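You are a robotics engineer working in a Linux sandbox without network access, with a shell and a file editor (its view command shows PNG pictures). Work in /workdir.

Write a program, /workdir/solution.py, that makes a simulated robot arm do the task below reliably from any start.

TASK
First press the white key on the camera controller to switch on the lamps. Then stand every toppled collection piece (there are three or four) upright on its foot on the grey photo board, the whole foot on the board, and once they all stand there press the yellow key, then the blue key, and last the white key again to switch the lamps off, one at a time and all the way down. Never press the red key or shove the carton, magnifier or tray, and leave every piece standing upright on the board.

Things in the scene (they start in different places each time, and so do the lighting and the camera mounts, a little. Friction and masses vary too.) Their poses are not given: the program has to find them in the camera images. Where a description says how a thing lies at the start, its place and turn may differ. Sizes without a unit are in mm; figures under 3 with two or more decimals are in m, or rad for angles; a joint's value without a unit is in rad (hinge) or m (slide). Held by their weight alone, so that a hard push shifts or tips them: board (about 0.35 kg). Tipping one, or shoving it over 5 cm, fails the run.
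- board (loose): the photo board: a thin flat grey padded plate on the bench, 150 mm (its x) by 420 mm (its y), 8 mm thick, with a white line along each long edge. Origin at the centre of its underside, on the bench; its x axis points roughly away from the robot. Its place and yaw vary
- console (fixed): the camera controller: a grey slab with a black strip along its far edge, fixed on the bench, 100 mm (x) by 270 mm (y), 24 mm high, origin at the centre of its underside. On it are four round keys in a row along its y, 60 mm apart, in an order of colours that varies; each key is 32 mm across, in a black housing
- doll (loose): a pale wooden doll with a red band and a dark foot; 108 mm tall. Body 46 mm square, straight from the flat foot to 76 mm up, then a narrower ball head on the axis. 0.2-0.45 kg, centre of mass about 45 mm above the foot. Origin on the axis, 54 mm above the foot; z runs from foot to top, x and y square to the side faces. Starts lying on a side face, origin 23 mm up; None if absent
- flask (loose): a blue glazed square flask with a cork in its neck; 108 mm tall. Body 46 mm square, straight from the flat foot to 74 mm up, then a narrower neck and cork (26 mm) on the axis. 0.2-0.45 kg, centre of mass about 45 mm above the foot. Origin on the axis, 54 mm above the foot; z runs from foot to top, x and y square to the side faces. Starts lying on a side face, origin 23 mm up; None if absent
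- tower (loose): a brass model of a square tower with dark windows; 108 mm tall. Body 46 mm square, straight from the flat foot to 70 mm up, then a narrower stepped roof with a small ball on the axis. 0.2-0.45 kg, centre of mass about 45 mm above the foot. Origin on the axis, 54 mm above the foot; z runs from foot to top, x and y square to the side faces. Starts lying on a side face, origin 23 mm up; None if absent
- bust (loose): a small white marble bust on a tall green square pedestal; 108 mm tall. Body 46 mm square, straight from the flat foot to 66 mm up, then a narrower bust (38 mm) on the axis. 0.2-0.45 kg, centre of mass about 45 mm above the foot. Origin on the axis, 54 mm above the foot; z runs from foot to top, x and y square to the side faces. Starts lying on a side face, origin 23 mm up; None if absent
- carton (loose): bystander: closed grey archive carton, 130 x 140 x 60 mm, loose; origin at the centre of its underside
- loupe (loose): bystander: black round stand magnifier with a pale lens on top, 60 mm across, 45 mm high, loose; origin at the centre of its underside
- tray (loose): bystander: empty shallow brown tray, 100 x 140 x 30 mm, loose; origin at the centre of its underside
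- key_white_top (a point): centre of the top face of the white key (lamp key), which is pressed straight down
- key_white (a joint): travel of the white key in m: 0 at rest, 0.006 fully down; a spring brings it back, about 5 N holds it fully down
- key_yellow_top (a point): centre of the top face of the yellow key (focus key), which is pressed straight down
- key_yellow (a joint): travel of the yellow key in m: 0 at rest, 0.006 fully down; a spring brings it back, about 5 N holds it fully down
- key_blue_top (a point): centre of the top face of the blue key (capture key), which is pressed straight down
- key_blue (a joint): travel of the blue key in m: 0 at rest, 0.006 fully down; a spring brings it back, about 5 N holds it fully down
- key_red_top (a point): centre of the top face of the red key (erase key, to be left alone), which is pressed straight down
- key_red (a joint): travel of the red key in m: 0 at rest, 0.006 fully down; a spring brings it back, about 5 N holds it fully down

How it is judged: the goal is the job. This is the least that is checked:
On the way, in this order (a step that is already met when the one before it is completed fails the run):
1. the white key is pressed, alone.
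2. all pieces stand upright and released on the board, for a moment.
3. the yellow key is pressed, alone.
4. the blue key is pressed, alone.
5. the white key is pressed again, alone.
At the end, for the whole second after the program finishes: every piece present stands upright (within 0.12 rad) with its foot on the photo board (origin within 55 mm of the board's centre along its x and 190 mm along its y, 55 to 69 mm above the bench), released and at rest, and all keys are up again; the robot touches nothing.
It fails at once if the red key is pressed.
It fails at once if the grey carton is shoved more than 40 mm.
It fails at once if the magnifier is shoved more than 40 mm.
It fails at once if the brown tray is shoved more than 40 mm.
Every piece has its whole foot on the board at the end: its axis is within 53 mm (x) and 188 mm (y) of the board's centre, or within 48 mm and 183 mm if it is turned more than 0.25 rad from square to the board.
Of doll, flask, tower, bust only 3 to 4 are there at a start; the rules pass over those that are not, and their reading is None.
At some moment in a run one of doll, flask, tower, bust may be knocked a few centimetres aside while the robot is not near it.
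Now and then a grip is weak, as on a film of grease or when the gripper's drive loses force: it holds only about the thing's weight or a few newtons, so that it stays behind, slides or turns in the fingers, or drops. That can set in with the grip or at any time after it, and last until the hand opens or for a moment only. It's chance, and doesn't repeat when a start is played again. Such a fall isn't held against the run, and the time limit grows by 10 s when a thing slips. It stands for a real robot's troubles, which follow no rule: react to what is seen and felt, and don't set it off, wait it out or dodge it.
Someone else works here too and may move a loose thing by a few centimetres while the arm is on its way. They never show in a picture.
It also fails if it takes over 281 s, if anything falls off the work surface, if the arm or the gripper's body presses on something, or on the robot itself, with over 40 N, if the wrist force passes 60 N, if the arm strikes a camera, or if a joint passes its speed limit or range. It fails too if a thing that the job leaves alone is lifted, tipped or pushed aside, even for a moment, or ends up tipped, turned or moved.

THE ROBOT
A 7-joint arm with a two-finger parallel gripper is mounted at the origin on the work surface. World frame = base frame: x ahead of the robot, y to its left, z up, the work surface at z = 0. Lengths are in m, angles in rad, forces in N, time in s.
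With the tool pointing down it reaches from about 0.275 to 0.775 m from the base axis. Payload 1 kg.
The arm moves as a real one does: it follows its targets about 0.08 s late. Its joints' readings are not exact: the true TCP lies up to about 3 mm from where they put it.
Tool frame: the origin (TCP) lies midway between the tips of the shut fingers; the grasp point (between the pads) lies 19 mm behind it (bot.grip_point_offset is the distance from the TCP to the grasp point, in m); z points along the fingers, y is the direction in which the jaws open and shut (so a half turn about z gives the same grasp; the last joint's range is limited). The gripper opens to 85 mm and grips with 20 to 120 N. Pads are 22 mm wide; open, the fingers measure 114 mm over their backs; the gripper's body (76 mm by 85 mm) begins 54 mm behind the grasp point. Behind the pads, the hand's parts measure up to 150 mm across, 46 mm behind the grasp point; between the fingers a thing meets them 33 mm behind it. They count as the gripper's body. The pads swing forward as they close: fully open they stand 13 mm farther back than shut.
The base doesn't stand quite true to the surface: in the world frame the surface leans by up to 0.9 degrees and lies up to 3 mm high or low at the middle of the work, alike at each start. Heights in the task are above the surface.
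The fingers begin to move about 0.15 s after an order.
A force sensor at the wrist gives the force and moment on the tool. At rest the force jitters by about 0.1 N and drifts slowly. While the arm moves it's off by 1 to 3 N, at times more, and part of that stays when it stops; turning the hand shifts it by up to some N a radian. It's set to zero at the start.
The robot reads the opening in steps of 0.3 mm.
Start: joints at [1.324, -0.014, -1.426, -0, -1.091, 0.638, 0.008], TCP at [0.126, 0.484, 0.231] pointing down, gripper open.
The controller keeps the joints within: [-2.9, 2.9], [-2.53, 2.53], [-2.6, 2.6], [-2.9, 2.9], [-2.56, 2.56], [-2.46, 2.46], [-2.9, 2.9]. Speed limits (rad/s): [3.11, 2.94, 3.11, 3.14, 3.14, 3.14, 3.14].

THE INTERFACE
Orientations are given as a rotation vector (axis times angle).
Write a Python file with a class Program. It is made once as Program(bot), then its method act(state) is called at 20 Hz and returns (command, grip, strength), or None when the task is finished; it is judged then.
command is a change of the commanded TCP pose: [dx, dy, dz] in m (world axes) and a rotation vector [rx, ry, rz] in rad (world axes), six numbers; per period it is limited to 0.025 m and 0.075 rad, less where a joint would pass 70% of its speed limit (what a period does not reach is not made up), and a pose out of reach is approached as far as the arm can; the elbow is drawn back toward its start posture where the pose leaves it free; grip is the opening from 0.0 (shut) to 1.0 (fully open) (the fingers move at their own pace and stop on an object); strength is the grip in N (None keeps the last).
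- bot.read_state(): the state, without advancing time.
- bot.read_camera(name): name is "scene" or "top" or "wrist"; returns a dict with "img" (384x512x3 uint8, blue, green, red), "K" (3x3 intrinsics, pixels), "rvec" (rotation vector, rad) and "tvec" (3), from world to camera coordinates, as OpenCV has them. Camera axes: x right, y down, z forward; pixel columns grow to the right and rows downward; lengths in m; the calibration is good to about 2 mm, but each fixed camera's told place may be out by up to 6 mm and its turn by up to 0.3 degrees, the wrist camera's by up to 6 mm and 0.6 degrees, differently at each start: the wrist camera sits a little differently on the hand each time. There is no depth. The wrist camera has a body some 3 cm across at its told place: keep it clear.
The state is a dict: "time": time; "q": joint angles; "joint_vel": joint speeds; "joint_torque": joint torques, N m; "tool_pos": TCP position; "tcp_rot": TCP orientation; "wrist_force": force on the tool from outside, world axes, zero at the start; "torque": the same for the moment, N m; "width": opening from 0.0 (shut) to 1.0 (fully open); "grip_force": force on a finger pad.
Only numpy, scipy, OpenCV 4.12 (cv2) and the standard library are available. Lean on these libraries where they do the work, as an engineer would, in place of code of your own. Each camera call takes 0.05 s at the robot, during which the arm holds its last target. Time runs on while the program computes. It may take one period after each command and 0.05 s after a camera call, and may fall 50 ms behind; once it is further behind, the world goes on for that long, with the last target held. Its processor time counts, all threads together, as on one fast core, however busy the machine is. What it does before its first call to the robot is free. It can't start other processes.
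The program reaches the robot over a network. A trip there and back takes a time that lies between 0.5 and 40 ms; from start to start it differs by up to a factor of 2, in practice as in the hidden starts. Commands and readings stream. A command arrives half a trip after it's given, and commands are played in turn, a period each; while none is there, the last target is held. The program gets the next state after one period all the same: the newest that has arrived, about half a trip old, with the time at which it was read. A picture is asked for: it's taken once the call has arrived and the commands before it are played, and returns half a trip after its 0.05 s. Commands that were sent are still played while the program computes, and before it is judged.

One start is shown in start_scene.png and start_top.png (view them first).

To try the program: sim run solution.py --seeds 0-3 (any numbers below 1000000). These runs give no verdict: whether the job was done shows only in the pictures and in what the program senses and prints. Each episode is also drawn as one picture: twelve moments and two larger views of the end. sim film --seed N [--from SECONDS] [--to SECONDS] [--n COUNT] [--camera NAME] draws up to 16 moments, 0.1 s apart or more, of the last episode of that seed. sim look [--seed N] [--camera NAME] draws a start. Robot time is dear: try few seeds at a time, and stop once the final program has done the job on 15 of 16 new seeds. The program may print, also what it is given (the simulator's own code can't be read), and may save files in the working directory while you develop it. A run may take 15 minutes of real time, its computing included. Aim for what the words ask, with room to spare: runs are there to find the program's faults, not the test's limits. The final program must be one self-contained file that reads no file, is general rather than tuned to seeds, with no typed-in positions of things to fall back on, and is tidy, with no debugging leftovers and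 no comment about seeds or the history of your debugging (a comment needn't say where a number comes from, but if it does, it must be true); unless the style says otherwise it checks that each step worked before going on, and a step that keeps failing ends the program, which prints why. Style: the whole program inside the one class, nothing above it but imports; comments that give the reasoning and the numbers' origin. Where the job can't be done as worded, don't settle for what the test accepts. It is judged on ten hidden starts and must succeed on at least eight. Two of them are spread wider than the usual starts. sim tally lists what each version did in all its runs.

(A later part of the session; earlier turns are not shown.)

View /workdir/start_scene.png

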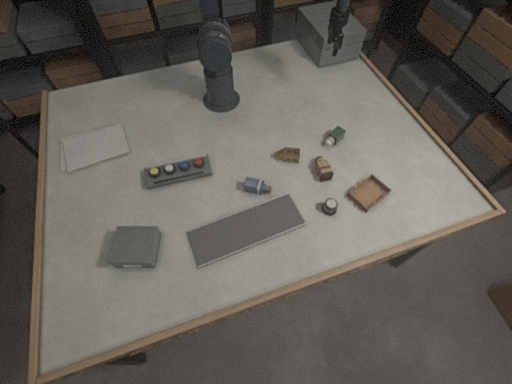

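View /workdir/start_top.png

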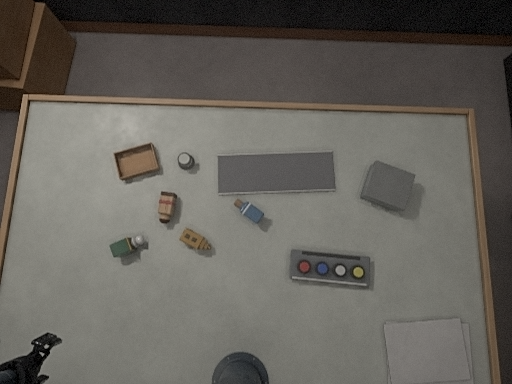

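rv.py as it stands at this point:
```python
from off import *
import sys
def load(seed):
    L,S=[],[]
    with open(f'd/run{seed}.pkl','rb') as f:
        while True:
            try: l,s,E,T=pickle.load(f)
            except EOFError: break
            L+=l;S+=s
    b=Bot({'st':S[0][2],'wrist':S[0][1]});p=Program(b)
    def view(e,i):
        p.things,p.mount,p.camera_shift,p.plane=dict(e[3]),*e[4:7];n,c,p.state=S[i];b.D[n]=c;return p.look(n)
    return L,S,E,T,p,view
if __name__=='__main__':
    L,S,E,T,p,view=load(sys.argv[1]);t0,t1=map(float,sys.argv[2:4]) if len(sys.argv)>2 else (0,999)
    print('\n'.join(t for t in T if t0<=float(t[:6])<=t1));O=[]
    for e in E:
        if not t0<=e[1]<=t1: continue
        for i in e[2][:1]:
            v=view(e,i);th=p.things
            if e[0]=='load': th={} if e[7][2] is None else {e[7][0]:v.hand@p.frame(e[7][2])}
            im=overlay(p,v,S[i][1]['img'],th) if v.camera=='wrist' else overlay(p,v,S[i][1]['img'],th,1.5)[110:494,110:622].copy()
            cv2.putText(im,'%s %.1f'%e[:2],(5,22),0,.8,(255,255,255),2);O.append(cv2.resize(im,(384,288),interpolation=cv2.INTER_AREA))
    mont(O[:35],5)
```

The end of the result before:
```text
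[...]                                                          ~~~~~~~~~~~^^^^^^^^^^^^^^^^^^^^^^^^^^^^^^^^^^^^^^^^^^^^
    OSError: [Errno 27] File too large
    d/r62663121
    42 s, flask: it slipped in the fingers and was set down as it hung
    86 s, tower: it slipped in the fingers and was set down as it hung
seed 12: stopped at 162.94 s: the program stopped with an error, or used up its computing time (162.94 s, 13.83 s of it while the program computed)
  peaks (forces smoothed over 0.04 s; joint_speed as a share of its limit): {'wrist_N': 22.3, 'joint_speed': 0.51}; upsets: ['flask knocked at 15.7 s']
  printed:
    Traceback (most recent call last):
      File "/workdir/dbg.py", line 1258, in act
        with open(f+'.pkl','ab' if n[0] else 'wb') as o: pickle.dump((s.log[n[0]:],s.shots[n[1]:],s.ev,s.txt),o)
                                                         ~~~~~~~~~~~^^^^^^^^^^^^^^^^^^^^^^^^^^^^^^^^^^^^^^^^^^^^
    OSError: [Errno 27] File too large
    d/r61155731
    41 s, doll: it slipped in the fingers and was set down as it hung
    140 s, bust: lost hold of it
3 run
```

```bash
cd /workdir; wc solution.py; ls -la d/run*; df -h . | tail -1; sed -i 's/except EOFError/except Exception/' rv.py; python3 rv.py 2 15 200 | cut -c1-170| sed 's/lag.*//'; cp m.png z.png;  python3 rv.py 12 15 200| cut -c1-170| sed 's/lag.*//'
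```

View /workdir/z.png

View /workdir/m.png

```text
 1233  8629 70269 solution.py
-rw-r--r-- 1 agent agent 40040977 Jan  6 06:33 d/run1.pkl
-rw-r--r-- 1 agent agent 67108864 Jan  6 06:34 d/run12.pkl
-rw-r--r-- 1 agent agent 67108864 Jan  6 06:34 d/run2.pkl
/dev/vda        252G  2.1G   80G   3% /
  16.2 bench [ 0.5298 -0.3458] 0.0021 [ 0.0006 -0.     -0.0034]
  18.9 travel True [0.24 0.23 0.2  0.75 0.  ] 2.7s 
  18.9 survey {'doll': [0.581, 0.255, 7.223], 'flask': [0.462, 0.438, 12.063], 'tower': [0.465, 0.242, 4.619], 'bust': [0.417, 0.055, 8.191]}
  18.9 plan flask (2.6, 0.015, 0.076, array([ 0.4603,  0.4391,  0.0117,  2.6382, -0.5   ]), True, None)
  22.5 travel True [ 0.49  0.42  0.1   2.64 -0.5 ] 3.6s 
  22.5 MOVED {'tray': array([-0.0148, -0.0008, -0.0007, -0.0021,  0.    ]), 'doll': array([ 0.0148, -0.0081,  0.    ,  0.0283,  0.    ])}
  22.5 close flask True [ 0.003   0.0002 -0.     -6.2726  0.    ]
  22.5 plan flask (2.6, 0.015, 0.076, array([ 0.4633,  0.4393,  0.0117,  2.6487, -0.5   ]), True, None)
  27.7 load flask same w 0.0449 F 79
  31.6 travel True [ 0.67 -0.15  0.08  2.23  1.07] 3.9s 
  31.6 load flask same w 0.0449 F 79
  31.6 MOVED {'board': array([-0.0129,  0.0017, -0.    ,  0.    ,  0.    ])}
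  32.7 travel True [ 0.66 -0.15  0.08  2.23  1.07] 1.2s 
  32.7 load flask ('SLIP', array([-0.0014,  0.    , -0.0101,  0.    , -0.2321])) w 0.0449 F 79
  35.5 travel True [ 0.43 -0.13  0.05  2.06 -0.27] 2.7s 
  35.5 load flask same w 0.0449 F 79
  35.5 MOVED {'board': array([ 0.0127, -0.0036,  0.    ,  0.012 ,  0.    ])}
  36.7 travel True [ 0.43 -0.13  0.05  2.06 -0.27] 1.2s 
  36.7 load flask same w 0.0449 F 79
  39.5 feel True 32 0.0283 [-0.5 -0.4 -0.4 -0.5 -0.1 -0.4 -0.5 -0.4 -0.4  0.3]
  39.5 load flask same w 0.0449 F 79
  44.8 travel True [0.24 0.23 0.2  0.75 0.  ] 3.2s 
  44.8 survey {'doll': [0.597, 0.247, 0.932], 'tower': [0.464, 0.241, 10.888], 'bust': [0.418, 0.056, 8.129], 'flask': [0.431, -0.141, 5.192]}
  44.8 plan bust (1.6, 0.015, 0.076, array([0.4192, 0.0499, 0.0159, 1.8459, 0.76  ]), True, None)
  47.8 travel True [0.41 0.1  0.1  1.85 0.76] 3.0s 
  47.8 close bust True [ 0.0053 -0.0012  0.      0.0002  0.    ]
  47.8 plan bust (1.6, 0.015, 0.076, array([0.4244, 0.0487, 0.0159, 1.8461, 0.76  ]), True, None)
  53.2 load bust same w 0.0449 F 72
  56.2 travel True [ 0.67 -0.13  0.08  1.44 -0.81] 2.9s 
  56.2 load bust same w 0.0449 F 72
  59.3 feel True 35 0.0469 [ 0.1  0.   0.5  0.5 -0.1 -0.  -0.1 -0.1 -0.1  2.2]
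  59.3 load bust same w 0.0449 F 73
  59.3 bench [ 0.6673 -0.1415] -0.0002 [ 0.0004 -0.0012 -0.0038]
  64.1 travel True [0.24 0.23 0.2  0.75 0.  ] 2.6s 
  64.1 survey {'doll': [0.597, 0.247, 0.932], 'tower': [0.464, 0.242, 10.891], 'flask': [0.431, -0.141, 5.203], 'bust': [-0.001, -0.135]}
  64.1 plan tower (1.8, 0.015, 0.076, array([ 0.4647,  0.2454,  0.0133, -1.6756,  0.62  ]), True, None)
  68.1 travel True [ 0.46  0.2   0.1  -1.68  0.62] 4.0s 
  68.1 close tower True [ 0.0034  0.0033 -0.     -6.2836  0.    ]
  68.1 plan tower (1.8, 0.015, 0.076, array([ 0.4681,  0.2488,  0.0133, -1.676 ,  0.62  ]), True, None)
  73.6 load tower same w 0.0452 F 72
  76.7 travel True [ 0.7   0.12  0.08 -0.9  -0.95] 3.1s 
  76.7 load tower ('SLIP', array([-0.0058,  0.    ,  0.0166,  0.    , -1.3691])) w 0.0452 F 72
  79.4 travel True [ 0.7   0.13  0.06 -1.69  0.42] 2.7s 
  79.4 load tower same w 0.0452 F 72
  79.4 MOVED {'board': array([-0.0129,  0.0015,  0.    , -0.    ,  0.    ]), 'doll': array([-0.0062, -0.0052, -0.    ,  0.0149,  0.    ])}
  80.7 travel True [ 0.69  0.13  0.06 -1.69  0.42] 1.3s 
  80.7 load tower same w 0.0452 F 72
  83.7 feel True 31 0.0311 [ 0.2  0.  -0.   0.1  0.1  0.2 -0.  -0.3  1.5  5.1]
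  83.7 load tower same w 0.0452 F 72
  88.5 travel True [0.24 0.23 0.2  0.75 0.  ] 2.8s 
  88.5 survey {'doll': [0.597, 0.247, 0.934], 'flask': [0.431, -0.141, 5.185], 'bust': [-0.002, -0.135], 'tower': [0.685, 0.126, 10.842]}
  88.5 plan doll (7.2, 0.015, 0.076, array([0.5968, 0.2467, 0.011 , 0.9342, 0.38  ]), True, None)
  91.5 travel True [0.61 0.27 0.11 0.93 0.38] 3.0s 
  91.5 close doll True [ 0.0007 -0.0028  0.      6.3002  0.    ]
  91.5 plan doll (7.7, 0.015, 0.076, array([0.5975, 0.2438, 0.011 , 0.9512, 0.38  ]), True, None)
  96.6 load doll same w 0.0452 F 72
 101.2 travel True [ 0.68 -0.06  0.08 -1.29 -1.19] 4.6s 
 101.2 load doll same w 0.0452 F 72
 101.2 MOVED {'tower': array([-0.0105,  0.0086,  0.    , -6.29  ,  0.    ])}
 102.5 travel True [ 0.68 -0.06  0.08 -1.29 -1.19] 1.3s 
 102.5 load doll same w 0.0452 F 72
 105.7 feel True 34 0.0529 [ 0.1 -0.1  0.3  0.2  0.2 -0.   0.2  0.1  0.3  3.3]
 105.7 load doll same w 0.0452 F 72
 105.7 bench [ 0.6793 -0.0523] -0.0001 [ 0.0003 -0.0015 -0.004 ]
 111.2 travel True [0.24 0.23 0.2  0.75 0.  ] 3.3s 
 111.2 survey {'flask': [0.43, -0.142, 5.2], 'bust': [-0.001, -0.135], 'tower': [0.686, 0.125, 10.892], 'doll': [-0.005, -0.046]}
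 111.2 plan flask (15.2, 0.015, 0.076, array([ 0.4287, -0.1388,  0.0145,  2.0585, -0.6   ]), False, None)
 116.4 travel True [ 0.45 -0.18  0.1   2.06 -0.6 ] 5.2s 
 116.4 close flask True [ 0.0035  0.0017 -0.     -0.0086  0.    ]
 116.4 plan flask (15.2, 0.015, 0.076, array([ 0.4323, -0.137 ,  0.0145,  2.05  , -0.6   ]), False, None)
 121.6 load flask same w 0.0452 F 72
 123.4 travel True [ 0.43 -0.13  0.04  1.27 -0.6 ] 1.7s 
 123.4 load flask same w 0.0452 F 72
 126.4 feel True 32 0.0144 [-0.1  0.1 -0.3 -0.5 -0.1 -0.3  0.1 -0.1 -0.4  3.2]
 126.4 load flask same w 0.0452 F 73
 126.4 bench [ 0.4299 -0.133 ] 0.0009 [ 0.0002 -0.0015 -0.004 ]
 131.6 travel True [0.24 0.23 0.2  0.75 0.  ] 3.1s 
 131.6 survey {'bust': [-0.002, -0.135], 'tower': [0.685, 0.125, 4.605], 'doll': [-0.005, -0.046], 'flask': [0.429, -0.133, 4.432]}
 134.9 travel True [ 0.67 -0.14  0.18 -0.21  0.  ] 3.3s 
 134.9 MOVED {'board': array([-0.0139,  0.0016,  0.    , -0.    ,  0.    ])}
 134.9 close bust True [-0.0296  0.0333 -0.0002 -0.0264  0.    ]
 137.6 travel True [0.24 0.23 0.2  0.75 0.  ] 2.8s 
 137.6 survey {'bust': [-0.034, -0.107], 'tower': [0.687, 0.125, 10.89], 'doll': [-0.006, -0.046], 'flask': [0.429, -0.133, 4.423]}
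 137.6 plan tower (1.0, 0.015, 0.076, array([ 0.687 ,  0.129 ,  0.0213,  1.4651, -0.62  ]), True, None)
 141.1 travel True [ 0.68  0.09  0.11  1.47 -0.62] 3.4s 
 141.1 MOVED {'board': array([-0.0139,  0.0016,  0.    , -0.    ,  0.    ])}
 141.1 close tower True [-0.0002  0.0018 -0.     -6.3026  0.    ]
 141.1 plan tower (1.0, 0.015, 0.076, array([ 0.6869,  0.1308,  0.0213,  1.4457, -0.62  ]), True, None)
 146.2 load tower same w 0.0452 F 72
 149.1 travel True [0.69 0.12 0.08 2.24 0.95] 2.9s 
 149.1 load tower same w 0.0452 F 72
 149.1 MOVED {'board': array([ 0.0137, -0.0036, -0.    , -0.    ,  0.    ])}
 150.5 travel True [0.71 0.12 0.08 2.24 0.95] 1.4s 
 150.5 load tower same w 0.0452 F 72
 153.2 feel True 24 0.0524 [-0.  -0.1  0.1  0.1  0.4  0.1  0.4  0.6  0.2  3.8]
 153.2 load tower same w 0.0452 F 72
 153.2 bench [0.6999 0.1245] 0.0033 [ 0.001   0.0005 -0.0016]
 157.7 travel True [0.24 0.23 0.2  0.75 0.  ] 2.3s 
 157.7 survey {'bust': [-0.034, -0.106], 'doll': [-0.005, -0.047], 'flask': [0.429, -0.133, 4.43], 'tower': [-0.006, 0.131]}
 157.7 plan flask (14.8, 0.015, 0.076, array([ 0.4302, -0.13  ,  0.0147, -1.8529,  0.6   ]), False, None)
 161.9 travel True [ 0.42 -0.17  0.1  -1.85  0.6 ] 4.2s 
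 161.9 close flask True [ 0.0007  0.0022 -0.     -0.0103  0.    ]
 161.9 plan flask (14.8, 0.015, 0.076, array([ 0.4309, -0.1278,  0.0147, -1.8632,  0.6   ]), False, None)
 167.3 load flask same w 0.0449 F 72
 168.4 travel True [ 0.43 -0.13  0.04 -1.87  0.6 ] 1.2s 
 168.4 load flask same w 0.0449 F 72
 171.3 feel True 30 0.0153 [ 0.   0.2  0.3  0.1  0.1 -0.1  0.2 -0.1  0.3  0.1]
 171.3 load flask same w 0.0449 F 72
 171.3 bench [ 0.4299 -0.133 ] 0.0018 [ 0.0011 -0.     -0.0014]
 176.3 travel True [0.24 0.23 0.2  0.75 0.  ] 2.9s 
 176.3 survey {'bust': [-0.034, -0.106], 'doll': [-0.004, -0.046], 'tower': [-0.008, 0.131], 'flask': [0.429, -0.135, 4.41]}
 176.3 plan flask (14.8, 0.015, 0.076, array([ 0.4304, -0.1312,  0.0148, -1.8736,  0.6   ]), False, None)
 180.4 travel True [ 0.42 -0.17  0.1  -1.87  0.6 ] 4.1s 
 180.4 close flask True [ 0.0002  0.0024 -0.      0.0075  0.    ]
 180.4 plan flask (14.8, 0.015, 0.076, array([ 0.4305, -0.1288,  0.0148, -1.8661,  0.6   ]), False, None)
  15.8 bench [ 0.5383 -0.094 ] 0.0013 [ 0.0008  0.0001 -0.0013]
  18.2 travel True [0.24 0.23 0.2  0.75 0.  ] 2.3s 
  18.2 survey {'doll': [0.456, 0.492, 9.554], 'flask': [0.609, 0.105, 4.147], 'tower': [0.563, 0.264, 5.903], 'bust': [0.612, 0.318, 5.585]}
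  18.2 plan doll (3.1, 0.015, 0.076, array([ 0.4615,  0.4929,  0.0157,  0.1296, -0.76  ]), True, None)
  22.1 travel True [ 0.41  0.49  0.1   0.13 -0.76] 3.9s 
  22.1 close doll True [ 0.0011  0.0037 -0.     -6.3008  0.    ]
  22.1 plan doll (3.1, 0.015, 0.076, array([ 0.4626,  0.4965,  0.0157,  0.1119, -0.76  ]), True, None)
  27.6 load doll same w 0.0452 F 72
  32.9 travel True [ 0.69 -0.23  0.08  1.47  0.81] 5.3s 
  32.9 load doll ('SLIP', array([-0.0025,  0.    , -0.0088,  0.    ,  0.0496])) w 0.0449 F 74
  34.0 travel True [ 0.69 -0.22  0.08  1.47  0.76] 1.1s 
  34.0 load doll same w 0.0449 F 74
  34.0 MOVED {'board': array([-0.0054, -0.0448,  0.0001, -0.024 ,  0.    ])}
  35.3 travel True [ 0.69 -0.26  0.08  1.44  0.76] 1.3s 
  35.3 load doll same w 0.0449 F 74
  38.6 feel True 39 0.0557 [-0.2 -0.1  0.3 -0.  -0.1 -0.4 -0.3 -0.1  0.2  4.2]
  38.6 load doll same w 0.0449 F 75
  43.7 travel True [0.24 0.23 0.2  0.75 0.  ] 2.9s 
  43.7 survey {'flask': [0.61, 0.105, 4.144], 'tower': [0.564, 0.264, 5.878], 'bust': [0.613, 0.32, 5.63], 'doll': [-0.009, -0.181]}
  43.7 plan flask (3.3, 0.015, 0.076, array([ 0.6131,  0.1099,  0.0162,  1.0025, -0.76  ]), True, None)
  47.2 travel True [ 0.59  0.07  0.1   1.   -0.76] 3.5s 
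  47.2 close flask True [-0.0003  0.0035 -0.      0.0347  0.    ]
  47.2 plan flask (3.3, 0.015, 0.076, array([ 0.6126,  0.1135,  0.0162,  1.0372, -0.76  ]), True, None)
  52.5 load flask same w 0.0452 F 72
  55.3 travel True [ 0.7  -0.14  0.08  1.47  0.81] 2.8s 
  55.3 load flask same w 0.0452 F 72
  55.3 MOVED {'board': array([-0.0056, -0.0469,  0.0001, -0.012 ,  0.    ])}
  56.6 travel True [ 0.7  -0.18  0.08  1.45  0.81] 1.4s 
  56.6 load flask same w 0.0452 F 72
  59.2 feel True 23 0.0522 [-0.1  0.  -0.1 -0.3 -0.3 -0.6 -0.5 -0.2 -0.2  4.4]
  59.2 load flask same w 0.0452 F 73
  59.2 bench [ 0.6979 -0.176 ] 0.0051 [ 0.0011  0.0039 -0.0036]
  63.9 travel True [0.24 0.23 0.2  0.75 0.  ] 2.5s 
  63.9 survey {'tower': [0.563, 0.264, 5.902], 'bust': [0.613, 0.32, 5.629], 'doll': [-0.008, -0.18], 'flask': [-0.003, -0.096]}
  63.9 plan doll (6.8, 0.0106, 0.068, array([ 0.6892, -0.2614,  0.0578,  0.2203, -0.8108]), True, None)
  67.9 travel True [ 0.64 -0.27  0.13  0.22 -0.81] 4.0s 
  67.9 close doll True [ 0.0041  0.0047 -0.     -0.3356  0.    ]
  67.9 plan doll (7.1, 0.0088, 0.076, array([ 0.6875, -0.2585,  0.0498, -0.1153, -0.8108]), True, None)
  70.0 travel True [ 0.63 -0.25  0.13 -0.12 -0.81] 2.1s 
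  70.0 close doll True [-0.0001 -0.0003  0.     -0.0138  0.    ]
  70.0 plan doll (7.1, 0.0087, 0.076, array([ 0.6874, -0.2588,  0.0498, -0.1292, -0.8108]), True, None)
  75.2 load doll same w 0.0449 F 72
  80.0 travel True [ 0.71 -0.04  0.08 -0.89 -0.81] 4.7s 
  80.0 load doll same w 0.0449 F 72
  80.0 MOVED {'board': array([-0.0066, -0.0465,  0.0001, -0.024 ,  0.    ])}
  81.3 travel True [ 0.71 -0.09  0.08 -0.91 -0.81] 1.4s 
  81.3 load doll same w 0.0449 F 72
  81.3 MOVED {'board': array([ 0.0029,  0.0147, -0.    ,  0.    ,  0.    ])}
  82.6 travel True [ 0.71 -0.07  0.08 -0.91 -0.81] 1.3s 
  82.6 load doll same w 0.0449 F 72
  82.6 MOVED {'board': array([ 0.0028,  0.0299, -0.0001,  0.    ,  0.    ])}
  84.0 travel True [ 0.71 -0.04  0.08 -0.91 -0.81] 1.4s 
  84.0 load doll same w 0.0449 F 72
  84.0 MOVED {'board': array([-0.0048, -0.0448,  0.0001,  0.    ,  0.    ])}
  85.4 travel True [ 0.71 -0.09  0.08 -0.91 -0.81] 1.4s 
  85.4 load doll same w 0.0449 F 72
  88.1 feel True 26 0.0516 [ 0.5  0.3  0.2  0.2  0.3  0.4 -0.   0.2  0.4  0.6]
  88.1 load doll same w 0.0449 F 72
  88.1 bench [ 0.7086 -0.0865] 0.0044 [ 0.0013  0.0059 -0.0035]
  93.0 travel True [0.24 0.23 0.2  0.75 0.  ] 2.6s 
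  93.0 survey {'tower': [0.562, 0.264, 5.877], 'bust': [0.613, 0.32, 5.634], 'flask': [-0.002, -0.091], 'doll': [-0.001, -0.006]}
  93.0 plan tower (13.1, 0.007, 0.062, array([ 0.5459,  0.2709,  0.0184, -0.4061,  0.38  ]), True, None)
  96.2 travel True [ 0.57  0.26  0.11 -0.41  0.38] 3.3s 
  96.2 MOVED {'board': array([-0.0022, -0.0279,  0.0001, -0.024 ,  0.    ]), 'loupe': array([-0.0058,  0.0013,  0.0006,  0.3182,  0.    ])}
  96.2 close tower True [-0.0021  0.0018 -0.      0.0058  0.    ]
  96.2 plan tower (12.4, 0.008, 0.062, array([ 0.5438,  0.2727,  0.0184, -0.4003,  0.38  ]), True, None)
 101.3 load tower same w 0.0449 F 72
 104.3 travel True [ 0.72  0.02  0.07 -0.9  -1.19] 3.0s 
 104.3 load tower same w 0.0449 F 72
 104.3 MOVED {'board': array([-0.0031, -0.0178,  0.    , -0.012 ,  0.    ])}
 105.7 travel True [ 0.72 -0.    0.07 -0.91 -1.19] 1.4s 
 105.7 load tower same w 0.0449 F 72
 108.9 feel True 34 0.0373 [-0.1  0.  -0.3 -0.1 -0.   0.2 -0.4 -0.  -0.2  3.5]
 108.9 load tower same w 0.0449 F 72
 108.9 bench [0.7188 0.004 ] 0.0023 [ 0.0013  0.0058 -0.0036]
 114.9 travel True [0.24 0.23 0.2  0.75 0.  ] 3.6s 
 114.9 survey {'bust': [0.614, 0.321, 5.637], 'flask': [0.002, -0.045], 'doll': [-0.0, 0.04], 'tower': [-0.002, 0.132]}
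 114.9 plan bust (17.2, 0.011, 0.068, array([ 0.6154,  0.3197,  0.0118, -0.6465,  0.3   ]), False, None)
 117.9 travel True [ 0.63  0.31  0.11 -0.65  0.3 ] 3.1s 
 117.9 close bust True [-0.0015  0.0025 -0.     -0.0013  0.    ]
 117.9 plan bust (17.3, 0.0104, 0.068, array([ 0.6139,  0.3222,  0.0118, -0.6478,  0.3   ]), False, None)
 122.9 load bust same w 0.0452 F 65
 125.1 travel True [ 0.38  0.24  0.04 -1.    0.3 ] 2.2s 
 125.1 load bust same w 0.0452 F 65
 125.1 MOVED {'board': array([ 0.0035,  0.0167, -0.    ,  0.012 ,  0.    ])}
 126.2 travel True [ 0.38  0.24  0.04 -1.    0.3 ] 1.1s 
 126.2 load bust same w 0.0452 F 65
 126.2 MOVED {'board': array([-0.0031, -0.0178,  0.    , -0.012 ,  0.    ])}
 127.4 travel True [ 0.38  0.24  0.04 -1.    0.3 ] 1.1s 
 127.4 load bust same w 0.0452 F 65
 127.4 MOVED {'board': array([ 0.0035,  0.0167, -0.    ,  0.012 ,  0.    ])}
 128.5 travel True [ 0.38  0.24  0.04 -1.    0.3 ] 1.1s 
 128.5 load bust same w 0.0452 F 65
 128.5 MOVED {'board': array([-0.003 , -0.0168,  0.    , -0.    ,  0.    ])}
 129.7 travel True [ 0.38  0.24  0.04 -1.    0.3 ] 1.1s 
 129.7 load bust same w 0.0452 F 65
 129.7 MOVED {'board': array([ 0.003 ,  0.0168, -0.    , -0.    ,  0.    ])}
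 130.8 travel True [ 0.38  0.24  0.04 -1.    0.3 ] 1.1s 
 130.8 load bust same w 0.0452 F 65
 130.8 MOVED {'board': array([-0.003 , -0.0168,  0.    , -0.    ,  0.    ])}
 131.9 travel True [ 0.38  0.24  0.04 -1.    0.3 ] 1.1s 
 131.9 load bust same w 0.0452 F 65
 131.9 MOVED {'board': array([ 0.003 ,  0.0168, -0.    , -0.    ,  0.    ])}
 133.1 travel True [ 0.38  0.24  0.04 -1.    0.3 ] 1.1s 
 133.1 load bust same w 0.0452 F 65
 133.1 MOVED {'board': array([-0.003 , -0.0168,  0.    , -0.    ,  0.    ])}
 134.2 travel True [ 0.38  0.24  0.04 -1.    0.3 ] 1.2s 
 138.5 feel True 84 0.0096 [-0.2 -0.5 -0.1 -0.2  0.  -0.2 -0.1  0.1 -0.2 -0.2]
 142.9 travel True [0.24 0.23 0.2  0.75 0.  ] 2.5s 
 142.9 survey {'flask': [-0.001, -0.061], 'doll': [-0.002, 0.024], 'tower': [-0.003, 0.115], 'bust': [0.379, 0.243, 5.323]}
 142.9 plan bust (12.3, 0.015, 0.076, array([ 0.3746,  0.2491,  0.017 , -0.9607,  0.9   ]), True, None)
 146.3 travel True [ 0.41  0.2   0.09 -0.96  0.9 ] 3.4s 
 146.3 MOVED {'board': array([-0.0109, -0.0158, -0.    ,  0.012 ,  0.    ])}
 146.3 close bust True [-0.0033  0.0021 -0.     -0.0153  0.    ]
 146.3 plan bust (10.3, 0.015, 0.076, array([ 0.3714,  0.2513,  0.0169, -0.976 ,  0.9   ]), True, None)
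 151.6 load bust same w 0.0449 F 73
```

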